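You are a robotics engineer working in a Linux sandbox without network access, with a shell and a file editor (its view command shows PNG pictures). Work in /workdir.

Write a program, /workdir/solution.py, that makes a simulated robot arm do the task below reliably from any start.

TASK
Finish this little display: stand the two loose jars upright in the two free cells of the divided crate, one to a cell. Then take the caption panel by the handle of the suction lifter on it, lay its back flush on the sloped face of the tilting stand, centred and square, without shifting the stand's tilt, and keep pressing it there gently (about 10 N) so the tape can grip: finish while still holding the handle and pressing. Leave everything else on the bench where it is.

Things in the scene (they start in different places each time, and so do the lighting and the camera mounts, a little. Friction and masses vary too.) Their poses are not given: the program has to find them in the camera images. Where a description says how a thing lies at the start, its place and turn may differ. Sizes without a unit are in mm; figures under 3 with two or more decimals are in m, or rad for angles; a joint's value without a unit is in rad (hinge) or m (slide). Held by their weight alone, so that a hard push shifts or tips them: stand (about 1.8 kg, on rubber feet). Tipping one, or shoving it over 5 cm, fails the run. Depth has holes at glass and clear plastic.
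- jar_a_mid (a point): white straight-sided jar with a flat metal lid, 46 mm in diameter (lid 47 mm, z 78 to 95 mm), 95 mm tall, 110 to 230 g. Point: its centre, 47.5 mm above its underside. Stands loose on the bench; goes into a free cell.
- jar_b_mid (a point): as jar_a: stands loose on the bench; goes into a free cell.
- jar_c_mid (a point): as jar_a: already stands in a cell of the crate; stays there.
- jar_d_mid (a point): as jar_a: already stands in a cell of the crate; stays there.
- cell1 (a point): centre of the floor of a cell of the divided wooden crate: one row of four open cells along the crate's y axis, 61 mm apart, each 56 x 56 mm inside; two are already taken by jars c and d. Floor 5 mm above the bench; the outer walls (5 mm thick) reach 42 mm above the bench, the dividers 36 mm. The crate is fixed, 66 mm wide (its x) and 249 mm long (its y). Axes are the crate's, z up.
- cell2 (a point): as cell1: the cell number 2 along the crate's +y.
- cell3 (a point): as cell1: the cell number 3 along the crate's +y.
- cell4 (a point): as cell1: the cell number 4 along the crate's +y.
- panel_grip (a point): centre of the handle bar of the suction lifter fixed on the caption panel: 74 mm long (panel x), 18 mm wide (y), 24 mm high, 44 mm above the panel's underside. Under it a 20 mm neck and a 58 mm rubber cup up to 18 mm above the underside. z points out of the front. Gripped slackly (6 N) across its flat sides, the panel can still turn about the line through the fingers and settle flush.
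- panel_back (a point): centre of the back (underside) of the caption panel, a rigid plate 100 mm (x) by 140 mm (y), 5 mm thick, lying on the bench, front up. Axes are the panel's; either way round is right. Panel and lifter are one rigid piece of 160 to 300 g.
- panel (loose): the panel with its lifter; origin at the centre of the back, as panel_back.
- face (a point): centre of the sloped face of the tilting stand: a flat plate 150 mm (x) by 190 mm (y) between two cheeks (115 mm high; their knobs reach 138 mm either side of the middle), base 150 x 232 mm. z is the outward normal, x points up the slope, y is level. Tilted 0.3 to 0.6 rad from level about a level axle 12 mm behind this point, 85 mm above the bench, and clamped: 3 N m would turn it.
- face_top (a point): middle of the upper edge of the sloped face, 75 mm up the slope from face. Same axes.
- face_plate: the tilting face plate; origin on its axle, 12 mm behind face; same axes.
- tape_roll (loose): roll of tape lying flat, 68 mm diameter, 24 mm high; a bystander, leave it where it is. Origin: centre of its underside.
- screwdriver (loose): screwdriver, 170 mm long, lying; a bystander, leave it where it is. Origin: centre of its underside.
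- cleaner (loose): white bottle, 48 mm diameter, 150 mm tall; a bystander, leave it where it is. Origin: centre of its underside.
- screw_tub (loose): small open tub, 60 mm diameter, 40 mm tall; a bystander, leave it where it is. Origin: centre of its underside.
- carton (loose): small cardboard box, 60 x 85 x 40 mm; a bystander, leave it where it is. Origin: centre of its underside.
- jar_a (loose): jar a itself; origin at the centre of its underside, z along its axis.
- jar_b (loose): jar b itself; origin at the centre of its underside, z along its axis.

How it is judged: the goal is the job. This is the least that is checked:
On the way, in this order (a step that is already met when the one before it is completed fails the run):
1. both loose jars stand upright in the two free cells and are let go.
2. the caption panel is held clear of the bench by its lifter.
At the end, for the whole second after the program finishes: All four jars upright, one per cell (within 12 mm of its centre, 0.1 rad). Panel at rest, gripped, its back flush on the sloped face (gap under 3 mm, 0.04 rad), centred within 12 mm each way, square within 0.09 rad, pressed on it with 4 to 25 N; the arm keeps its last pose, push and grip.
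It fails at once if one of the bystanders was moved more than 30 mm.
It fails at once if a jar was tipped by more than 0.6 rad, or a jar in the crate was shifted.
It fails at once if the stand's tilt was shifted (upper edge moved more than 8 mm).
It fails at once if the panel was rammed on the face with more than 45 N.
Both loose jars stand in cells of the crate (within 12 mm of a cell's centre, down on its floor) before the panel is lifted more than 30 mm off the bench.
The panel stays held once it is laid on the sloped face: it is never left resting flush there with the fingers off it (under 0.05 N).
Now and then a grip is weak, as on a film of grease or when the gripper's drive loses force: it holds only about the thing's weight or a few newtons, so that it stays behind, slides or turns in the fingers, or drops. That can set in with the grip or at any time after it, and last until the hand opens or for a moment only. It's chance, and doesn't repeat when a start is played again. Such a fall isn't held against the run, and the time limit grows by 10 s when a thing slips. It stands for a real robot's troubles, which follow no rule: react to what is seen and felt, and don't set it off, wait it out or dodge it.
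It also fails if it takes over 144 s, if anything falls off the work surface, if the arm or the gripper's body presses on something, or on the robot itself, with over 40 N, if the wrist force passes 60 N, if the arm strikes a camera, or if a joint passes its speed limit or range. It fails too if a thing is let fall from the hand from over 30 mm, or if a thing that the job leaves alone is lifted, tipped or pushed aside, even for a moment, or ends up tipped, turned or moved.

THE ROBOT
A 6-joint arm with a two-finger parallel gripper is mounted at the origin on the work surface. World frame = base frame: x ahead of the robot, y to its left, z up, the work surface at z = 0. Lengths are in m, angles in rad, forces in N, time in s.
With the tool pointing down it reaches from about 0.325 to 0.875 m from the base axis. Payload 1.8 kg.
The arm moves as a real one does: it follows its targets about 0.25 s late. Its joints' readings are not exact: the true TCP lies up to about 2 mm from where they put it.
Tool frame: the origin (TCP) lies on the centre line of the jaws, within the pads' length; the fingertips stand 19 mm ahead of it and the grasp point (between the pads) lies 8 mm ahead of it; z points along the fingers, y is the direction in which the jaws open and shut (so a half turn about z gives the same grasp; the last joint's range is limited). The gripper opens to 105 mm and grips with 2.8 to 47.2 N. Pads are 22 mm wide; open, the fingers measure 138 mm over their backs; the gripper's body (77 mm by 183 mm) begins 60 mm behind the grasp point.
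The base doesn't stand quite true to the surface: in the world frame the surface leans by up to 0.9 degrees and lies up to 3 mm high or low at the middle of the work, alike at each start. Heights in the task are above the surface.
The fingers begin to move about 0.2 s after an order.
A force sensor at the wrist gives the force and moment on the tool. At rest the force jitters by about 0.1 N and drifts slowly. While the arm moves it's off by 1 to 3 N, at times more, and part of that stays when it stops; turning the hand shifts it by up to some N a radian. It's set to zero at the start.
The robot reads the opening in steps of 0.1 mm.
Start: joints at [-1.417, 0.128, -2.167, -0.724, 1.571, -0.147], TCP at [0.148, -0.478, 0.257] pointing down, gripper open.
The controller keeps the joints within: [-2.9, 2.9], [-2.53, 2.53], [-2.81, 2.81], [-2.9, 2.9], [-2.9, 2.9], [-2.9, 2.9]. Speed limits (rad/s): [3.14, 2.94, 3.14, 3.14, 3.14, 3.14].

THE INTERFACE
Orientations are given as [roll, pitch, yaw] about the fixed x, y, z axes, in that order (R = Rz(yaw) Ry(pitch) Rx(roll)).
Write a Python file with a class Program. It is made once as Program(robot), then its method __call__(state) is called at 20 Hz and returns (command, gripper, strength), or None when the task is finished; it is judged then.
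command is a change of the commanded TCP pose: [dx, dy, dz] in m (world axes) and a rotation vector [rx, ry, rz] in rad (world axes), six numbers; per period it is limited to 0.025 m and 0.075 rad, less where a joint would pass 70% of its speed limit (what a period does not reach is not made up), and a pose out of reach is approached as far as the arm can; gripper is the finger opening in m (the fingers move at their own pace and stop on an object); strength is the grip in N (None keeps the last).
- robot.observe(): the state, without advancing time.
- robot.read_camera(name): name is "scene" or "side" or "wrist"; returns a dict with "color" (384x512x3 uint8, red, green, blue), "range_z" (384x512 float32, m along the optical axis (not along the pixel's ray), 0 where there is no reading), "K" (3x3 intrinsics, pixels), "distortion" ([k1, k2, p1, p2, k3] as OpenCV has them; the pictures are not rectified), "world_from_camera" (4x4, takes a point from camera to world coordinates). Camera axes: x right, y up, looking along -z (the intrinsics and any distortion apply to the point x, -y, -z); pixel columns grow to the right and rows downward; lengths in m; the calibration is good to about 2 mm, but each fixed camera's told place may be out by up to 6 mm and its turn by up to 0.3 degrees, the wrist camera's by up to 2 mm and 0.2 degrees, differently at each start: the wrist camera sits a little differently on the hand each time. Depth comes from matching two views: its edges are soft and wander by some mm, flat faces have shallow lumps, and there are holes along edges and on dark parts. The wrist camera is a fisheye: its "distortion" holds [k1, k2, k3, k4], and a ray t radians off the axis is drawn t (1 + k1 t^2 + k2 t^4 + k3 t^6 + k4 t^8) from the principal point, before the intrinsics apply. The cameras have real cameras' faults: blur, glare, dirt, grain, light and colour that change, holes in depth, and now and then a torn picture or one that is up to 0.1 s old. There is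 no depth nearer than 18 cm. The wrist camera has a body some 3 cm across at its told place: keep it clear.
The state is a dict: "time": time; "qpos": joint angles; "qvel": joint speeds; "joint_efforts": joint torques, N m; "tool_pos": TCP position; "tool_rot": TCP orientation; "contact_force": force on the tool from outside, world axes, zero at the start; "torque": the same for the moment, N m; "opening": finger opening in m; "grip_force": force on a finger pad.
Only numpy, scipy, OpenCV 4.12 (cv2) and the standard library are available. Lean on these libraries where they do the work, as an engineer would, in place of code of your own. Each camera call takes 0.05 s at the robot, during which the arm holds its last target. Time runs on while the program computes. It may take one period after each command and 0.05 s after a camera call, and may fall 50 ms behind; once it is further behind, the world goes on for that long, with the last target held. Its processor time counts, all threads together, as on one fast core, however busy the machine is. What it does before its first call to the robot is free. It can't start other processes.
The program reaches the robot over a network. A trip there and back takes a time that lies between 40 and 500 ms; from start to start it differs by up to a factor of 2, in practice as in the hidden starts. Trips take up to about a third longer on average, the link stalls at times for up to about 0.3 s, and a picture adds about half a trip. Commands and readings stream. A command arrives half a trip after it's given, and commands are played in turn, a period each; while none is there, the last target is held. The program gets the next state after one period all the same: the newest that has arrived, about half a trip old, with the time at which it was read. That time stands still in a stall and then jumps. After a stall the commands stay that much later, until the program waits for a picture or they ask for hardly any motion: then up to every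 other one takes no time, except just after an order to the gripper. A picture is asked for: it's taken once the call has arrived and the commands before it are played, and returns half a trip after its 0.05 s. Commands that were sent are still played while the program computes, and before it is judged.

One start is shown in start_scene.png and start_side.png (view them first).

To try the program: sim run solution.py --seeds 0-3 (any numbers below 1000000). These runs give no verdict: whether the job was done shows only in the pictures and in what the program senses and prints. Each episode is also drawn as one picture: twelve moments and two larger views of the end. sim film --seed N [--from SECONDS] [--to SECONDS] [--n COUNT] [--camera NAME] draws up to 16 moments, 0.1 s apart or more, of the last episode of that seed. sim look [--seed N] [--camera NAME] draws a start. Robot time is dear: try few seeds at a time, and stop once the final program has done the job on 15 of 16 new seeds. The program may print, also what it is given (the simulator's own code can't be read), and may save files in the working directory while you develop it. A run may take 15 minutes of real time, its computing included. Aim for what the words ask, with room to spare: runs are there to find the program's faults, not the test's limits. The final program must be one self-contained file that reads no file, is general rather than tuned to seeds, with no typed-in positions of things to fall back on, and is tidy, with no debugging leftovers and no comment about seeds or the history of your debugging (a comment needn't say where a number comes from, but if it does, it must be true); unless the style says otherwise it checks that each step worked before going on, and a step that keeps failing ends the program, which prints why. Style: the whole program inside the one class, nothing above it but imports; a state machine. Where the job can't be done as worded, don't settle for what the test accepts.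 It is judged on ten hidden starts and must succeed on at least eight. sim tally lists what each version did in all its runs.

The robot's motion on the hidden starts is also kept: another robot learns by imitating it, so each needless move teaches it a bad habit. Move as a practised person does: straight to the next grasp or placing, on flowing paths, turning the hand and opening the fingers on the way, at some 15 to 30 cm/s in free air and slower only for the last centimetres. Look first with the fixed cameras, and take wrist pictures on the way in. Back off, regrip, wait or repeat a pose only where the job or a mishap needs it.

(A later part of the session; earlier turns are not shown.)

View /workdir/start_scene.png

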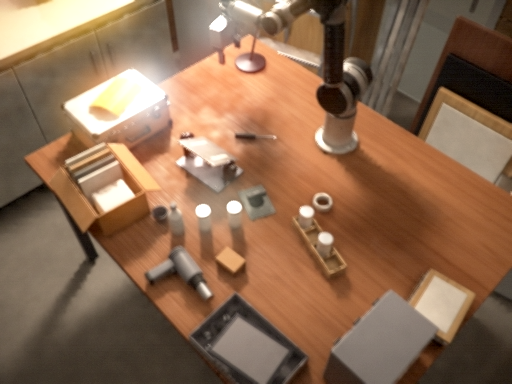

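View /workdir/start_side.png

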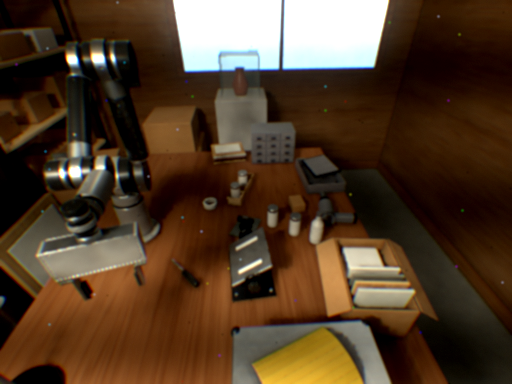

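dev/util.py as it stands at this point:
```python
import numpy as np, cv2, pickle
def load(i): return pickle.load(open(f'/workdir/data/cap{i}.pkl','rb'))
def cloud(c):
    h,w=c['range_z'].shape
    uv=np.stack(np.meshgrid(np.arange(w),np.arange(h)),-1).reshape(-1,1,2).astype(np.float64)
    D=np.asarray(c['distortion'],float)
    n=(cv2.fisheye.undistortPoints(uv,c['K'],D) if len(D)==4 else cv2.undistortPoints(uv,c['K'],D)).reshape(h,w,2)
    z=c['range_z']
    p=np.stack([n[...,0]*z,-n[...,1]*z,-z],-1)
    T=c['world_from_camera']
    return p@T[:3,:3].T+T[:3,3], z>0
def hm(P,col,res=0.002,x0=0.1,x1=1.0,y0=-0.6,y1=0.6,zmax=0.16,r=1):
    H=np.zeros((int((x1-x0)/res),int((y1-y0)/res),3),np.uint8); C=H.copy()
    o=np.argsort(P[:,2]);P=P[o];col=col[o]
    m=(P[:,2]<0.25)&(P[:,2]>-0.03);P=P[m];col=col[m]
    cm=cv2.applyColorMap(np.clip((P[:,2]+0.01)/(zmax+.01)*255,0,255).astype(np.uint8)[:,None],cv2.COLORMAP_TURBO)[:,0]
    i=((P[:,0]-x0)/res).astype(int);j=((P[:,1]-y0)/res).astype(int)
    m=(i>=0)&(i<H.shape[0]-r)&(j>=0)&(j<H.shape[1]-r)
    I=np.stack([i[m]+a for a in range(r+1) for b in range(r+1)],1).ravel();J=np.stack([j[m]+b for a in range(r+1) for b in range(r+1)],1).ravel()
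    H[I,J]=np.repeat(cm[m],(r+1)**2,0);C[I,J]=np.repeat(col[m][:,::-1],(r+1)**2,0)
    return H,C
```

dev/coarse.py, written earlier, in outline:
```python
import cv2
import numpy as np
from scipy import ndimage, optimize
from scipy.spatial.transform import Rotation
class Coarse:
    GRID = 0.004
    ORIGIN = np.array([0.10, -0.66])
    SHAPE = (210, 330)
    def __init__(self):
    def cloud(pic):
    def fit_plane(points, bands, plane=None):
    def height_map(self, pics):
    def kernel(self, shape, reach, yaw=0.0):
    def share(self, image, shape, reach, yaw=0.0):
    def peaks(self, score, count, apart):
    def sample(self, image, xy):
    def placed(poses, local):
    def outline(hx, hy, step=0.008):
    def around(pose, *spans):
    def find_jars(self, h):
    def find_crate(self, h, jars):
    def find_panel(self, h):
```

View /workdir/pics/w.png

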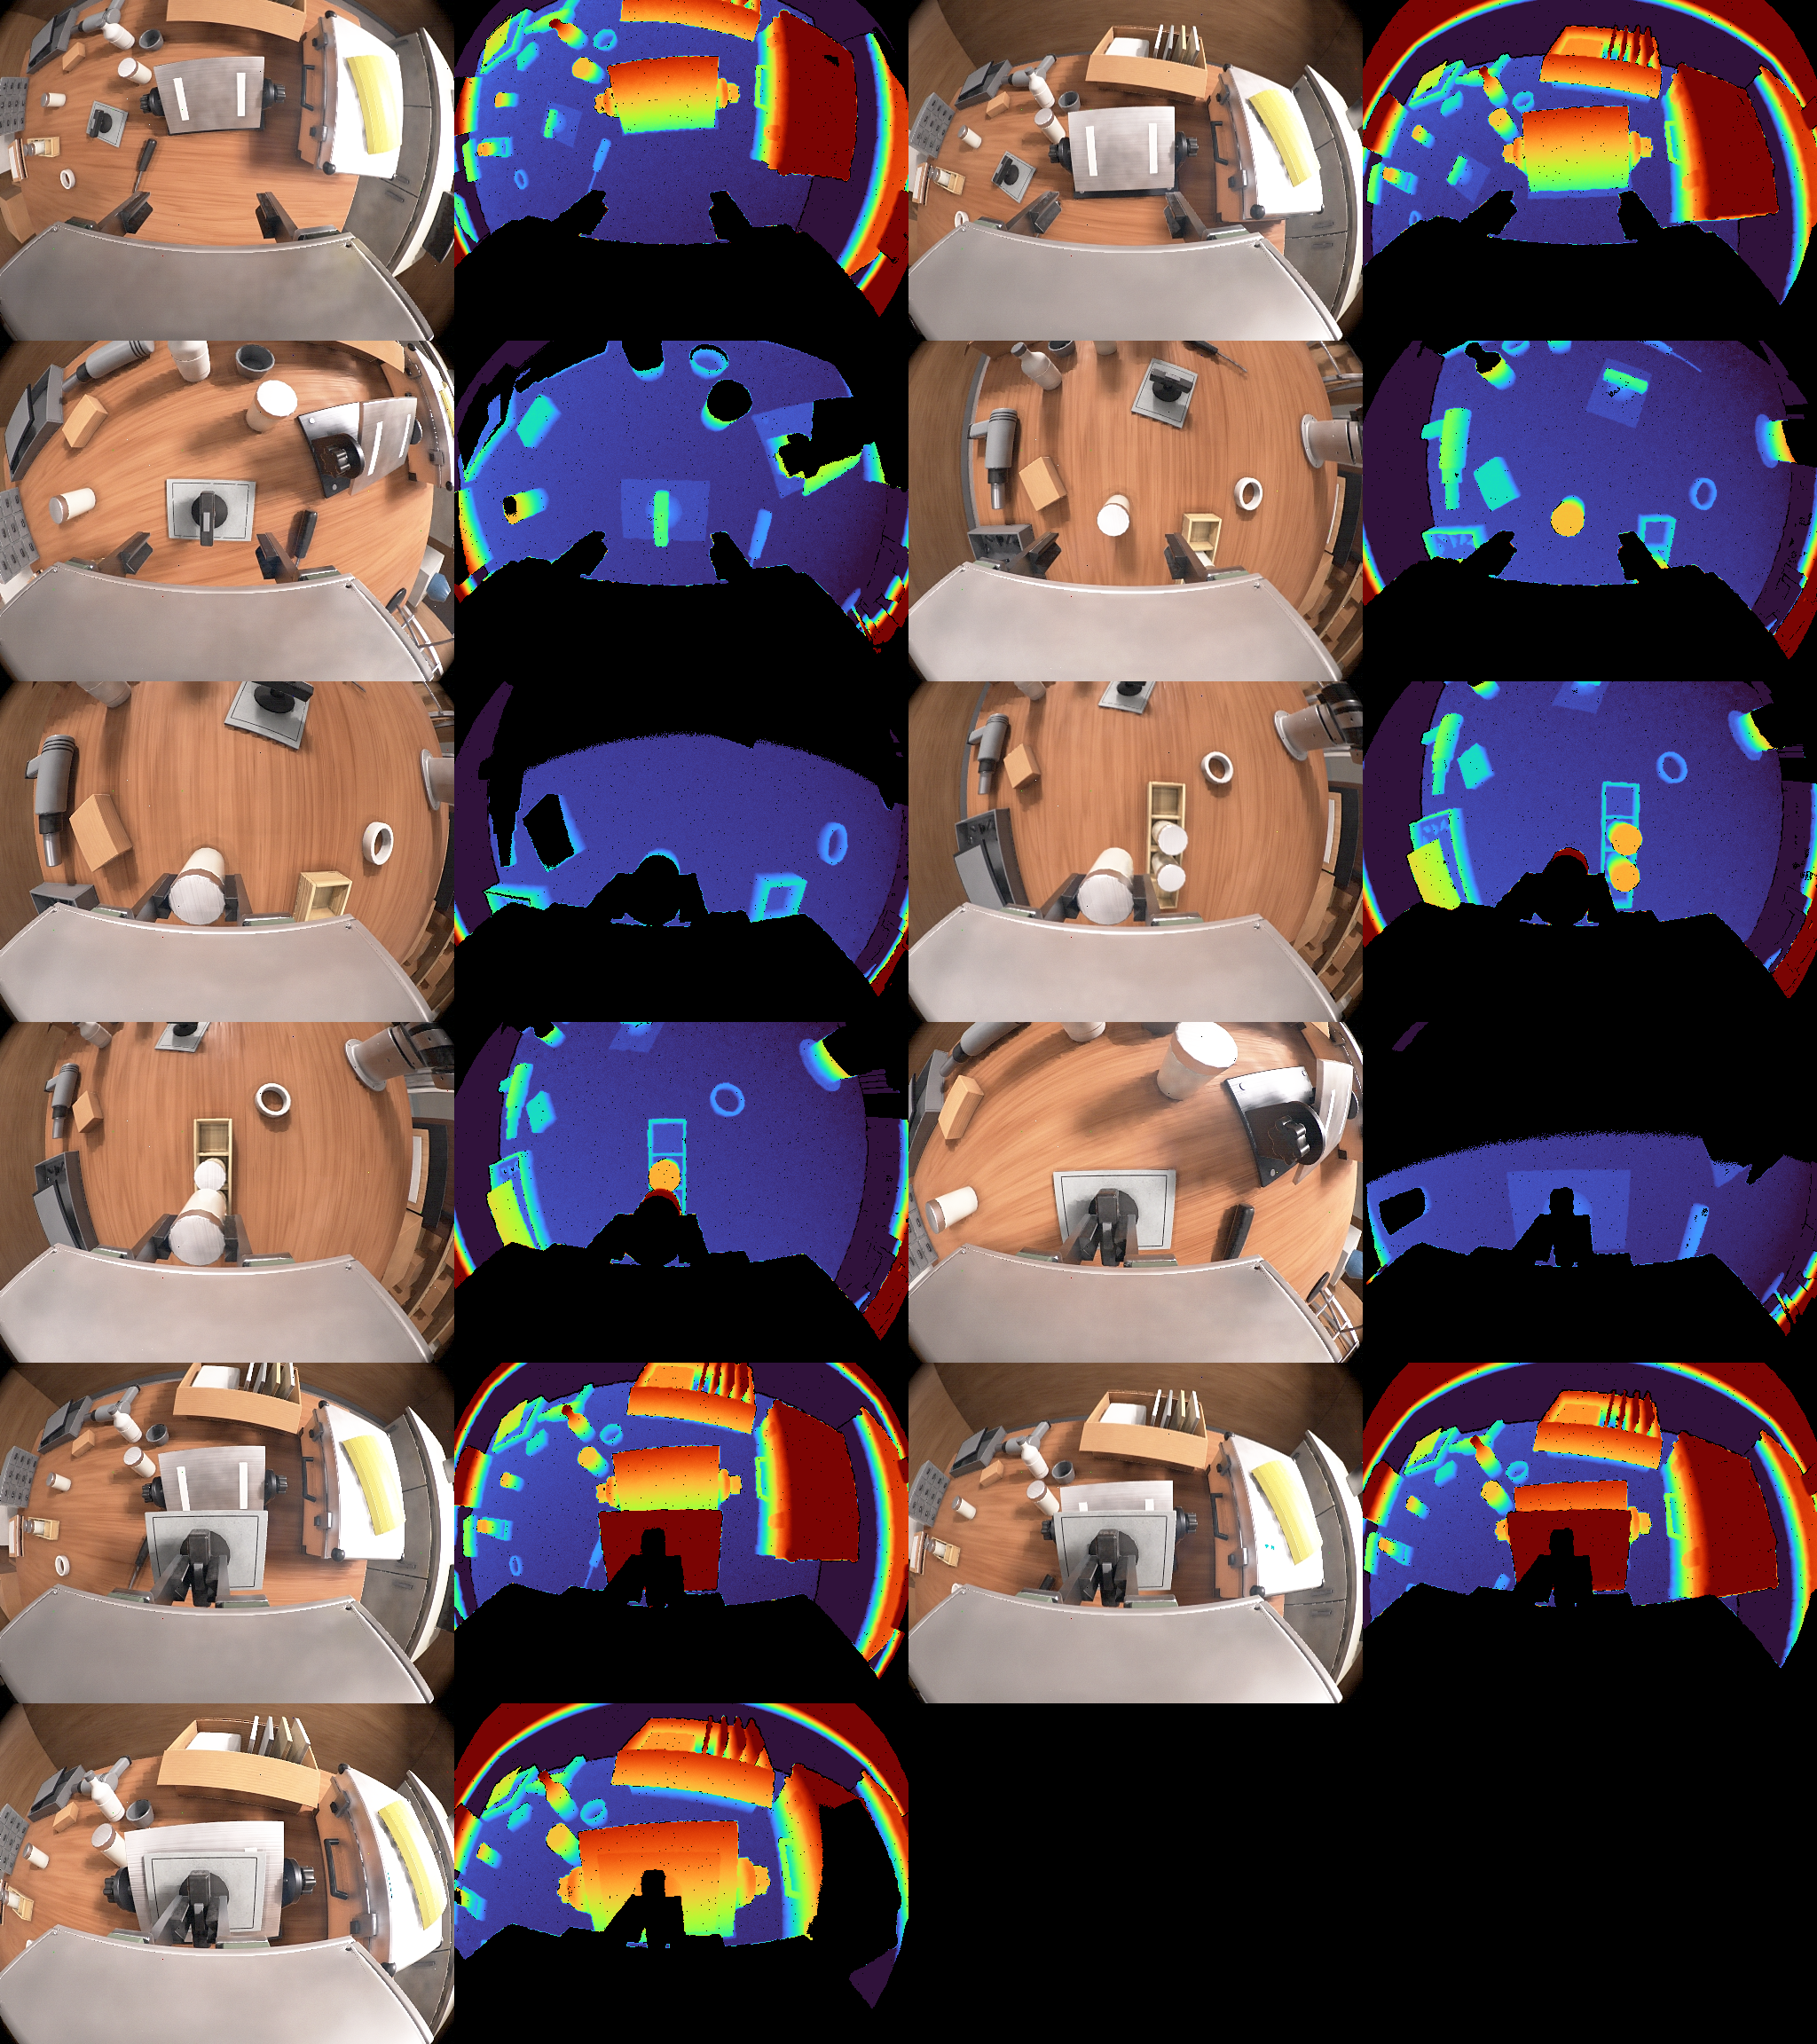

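```bash
cd /workdir; cat > dev/v5.py <<'E'
from util import *
from coarse import *
log,pics,found=pickle.load(open(f'/workdir/data/ex0.pkl','rb'))
C=Coarse();J,cr,pn,st,bench=found
np.set_printoptions(precision=2,suppress=True,linewidth=200)
def plot(P,col,c,res=.0005,n=(400,640)):
    im=np.zeros(n+(3,),'u1');ij=((P[:,:2]-c)/res+np.array(n)/2).astype(int)
    for k in np.argsort(P[:,2]):
        if 0<=ij[k,0]<n[0] and 0<=ij[k,1]<n[1]: cv2.circle(im,(int(ij[k,1]),int(ij[k,0])),1,tuple(int(v) for v in col[k]),-1)
    return im
out={}
for k,(n,p,s) in enumerate(pics):
    P=C.cloud(p).reshape(-1,3);ok=np.isfinite(P[:,0]);P=P[ok];T=p['world_from_camera']
    Q=P[np.linalg.norm(P[:,:2]-T[:2,3],axis=1)<.3]
    pl=C.fit_plane(Q,(.01,.005,.003,.002),bench);r=Q[:,2]-Q[:,:2]@pl[:2]-pl[2]
    R=Rotation.from_euler('xyz',s['tool_rot']).as_matrix()
    print(k,n,pl[:2]*1000,round(pl@[.5,0,1]*1000,2),round(pl@[*T[:2,3],1]*1000,2),round(r[abs(r)<.003].std()*1000,2),'cam',R.T@(T[:3,3]-s['tool_pos'])*1000,Rotation.from_matrix(R.T@T[:3,:3]).as_euler('xyz',degrees=True))
    P[:,2]-=P[:,:2]@pl[:2]+pl[2];out[k]=P
def v(k,c,zm=.1):
    P=out[k];P=P[np.linalg.norm(P[:,:2]-c,axis=1)<.2]
    return plot(P,cv2.applyColorMap(np.clip(P[:,2]/zm*230+10,0,255).astype('u1')[:,None],cv2.COLORMAP_TURBO)[:,0],c)
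cv2.imwrite('/workdir/pics/w.png',np.vstack([np.hstack([v(5,cr[1][:2]),v(6,cr[1][:2]),v(3,np.array([.586,.212]))]),np.hstack([v(2,pn[:2],.06),v(3,pn[:2],.06),v(0,pn[:2],.06)]),np.hstack([v(0,st[0],.14),v(8,st[0],.14),v(9,st[0],.14)])]))
E
python3 dev/v5.py
```

View /workdir/pics/w.png

View /workdir/pics/film_13_0.png

```text
0 stand [9.31 7.67] 1.06 -1.81 0.88 cam [  69.12   24.45 -135.01] [164.9    0.17  90.5 ]
1 stand [9.76 6.02] -0.24 -3.32 0.85 cam [  75.02   24.44 -128.87] [163.75  -0.42  90.05]
2 panel [7.58 9.31] -0.85 -1.06 0.78 cam [  72.29   24.45 -136.58] [164.64   0.07  90.19]
3 jar [8.8  8.97] -2.25 -0.49 0.8 cam [  72.4    24.92 -133.3 ] [164.84   0.14  89.55]
4 held [8.8  9.33] -2.67 -0.8 0.71 cam [  70.76   23.78 -134.04] [164.82   0.07  90.11]
5 crate [7.91 8.64] -2.79 -0.55 0.83 cam [  77.36   19.8  -138.4 ] [164.63  -0.27  89.98]
6 crate [7.61 8.38] -2.71 -1.06 0.81 cam [  69.77   19.54 -133.77] [164.83   0.09  90.04]
7 held [7.21 9.49] -1.2 -1.47 0.67 cam [  70.74   23.76 -134.06] [164.82   0.07  90.11]
8 stand [9.64 7.02] 0.55 -2.5 0.84 cam [  70.98   22.5  -134.4 ] [164.71   0.16  90.28]
9 stand [9.77 6.41] -0.25 -3.19 0.83 cam [  71.96   26.86 -131.71] [163.66  -0.03  90.13]
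10 end [9.47 6.52] -0.71 -3.15 0.76 cam [  70.77   23.79 -134.04] [164.82   0.07  90.11]
```

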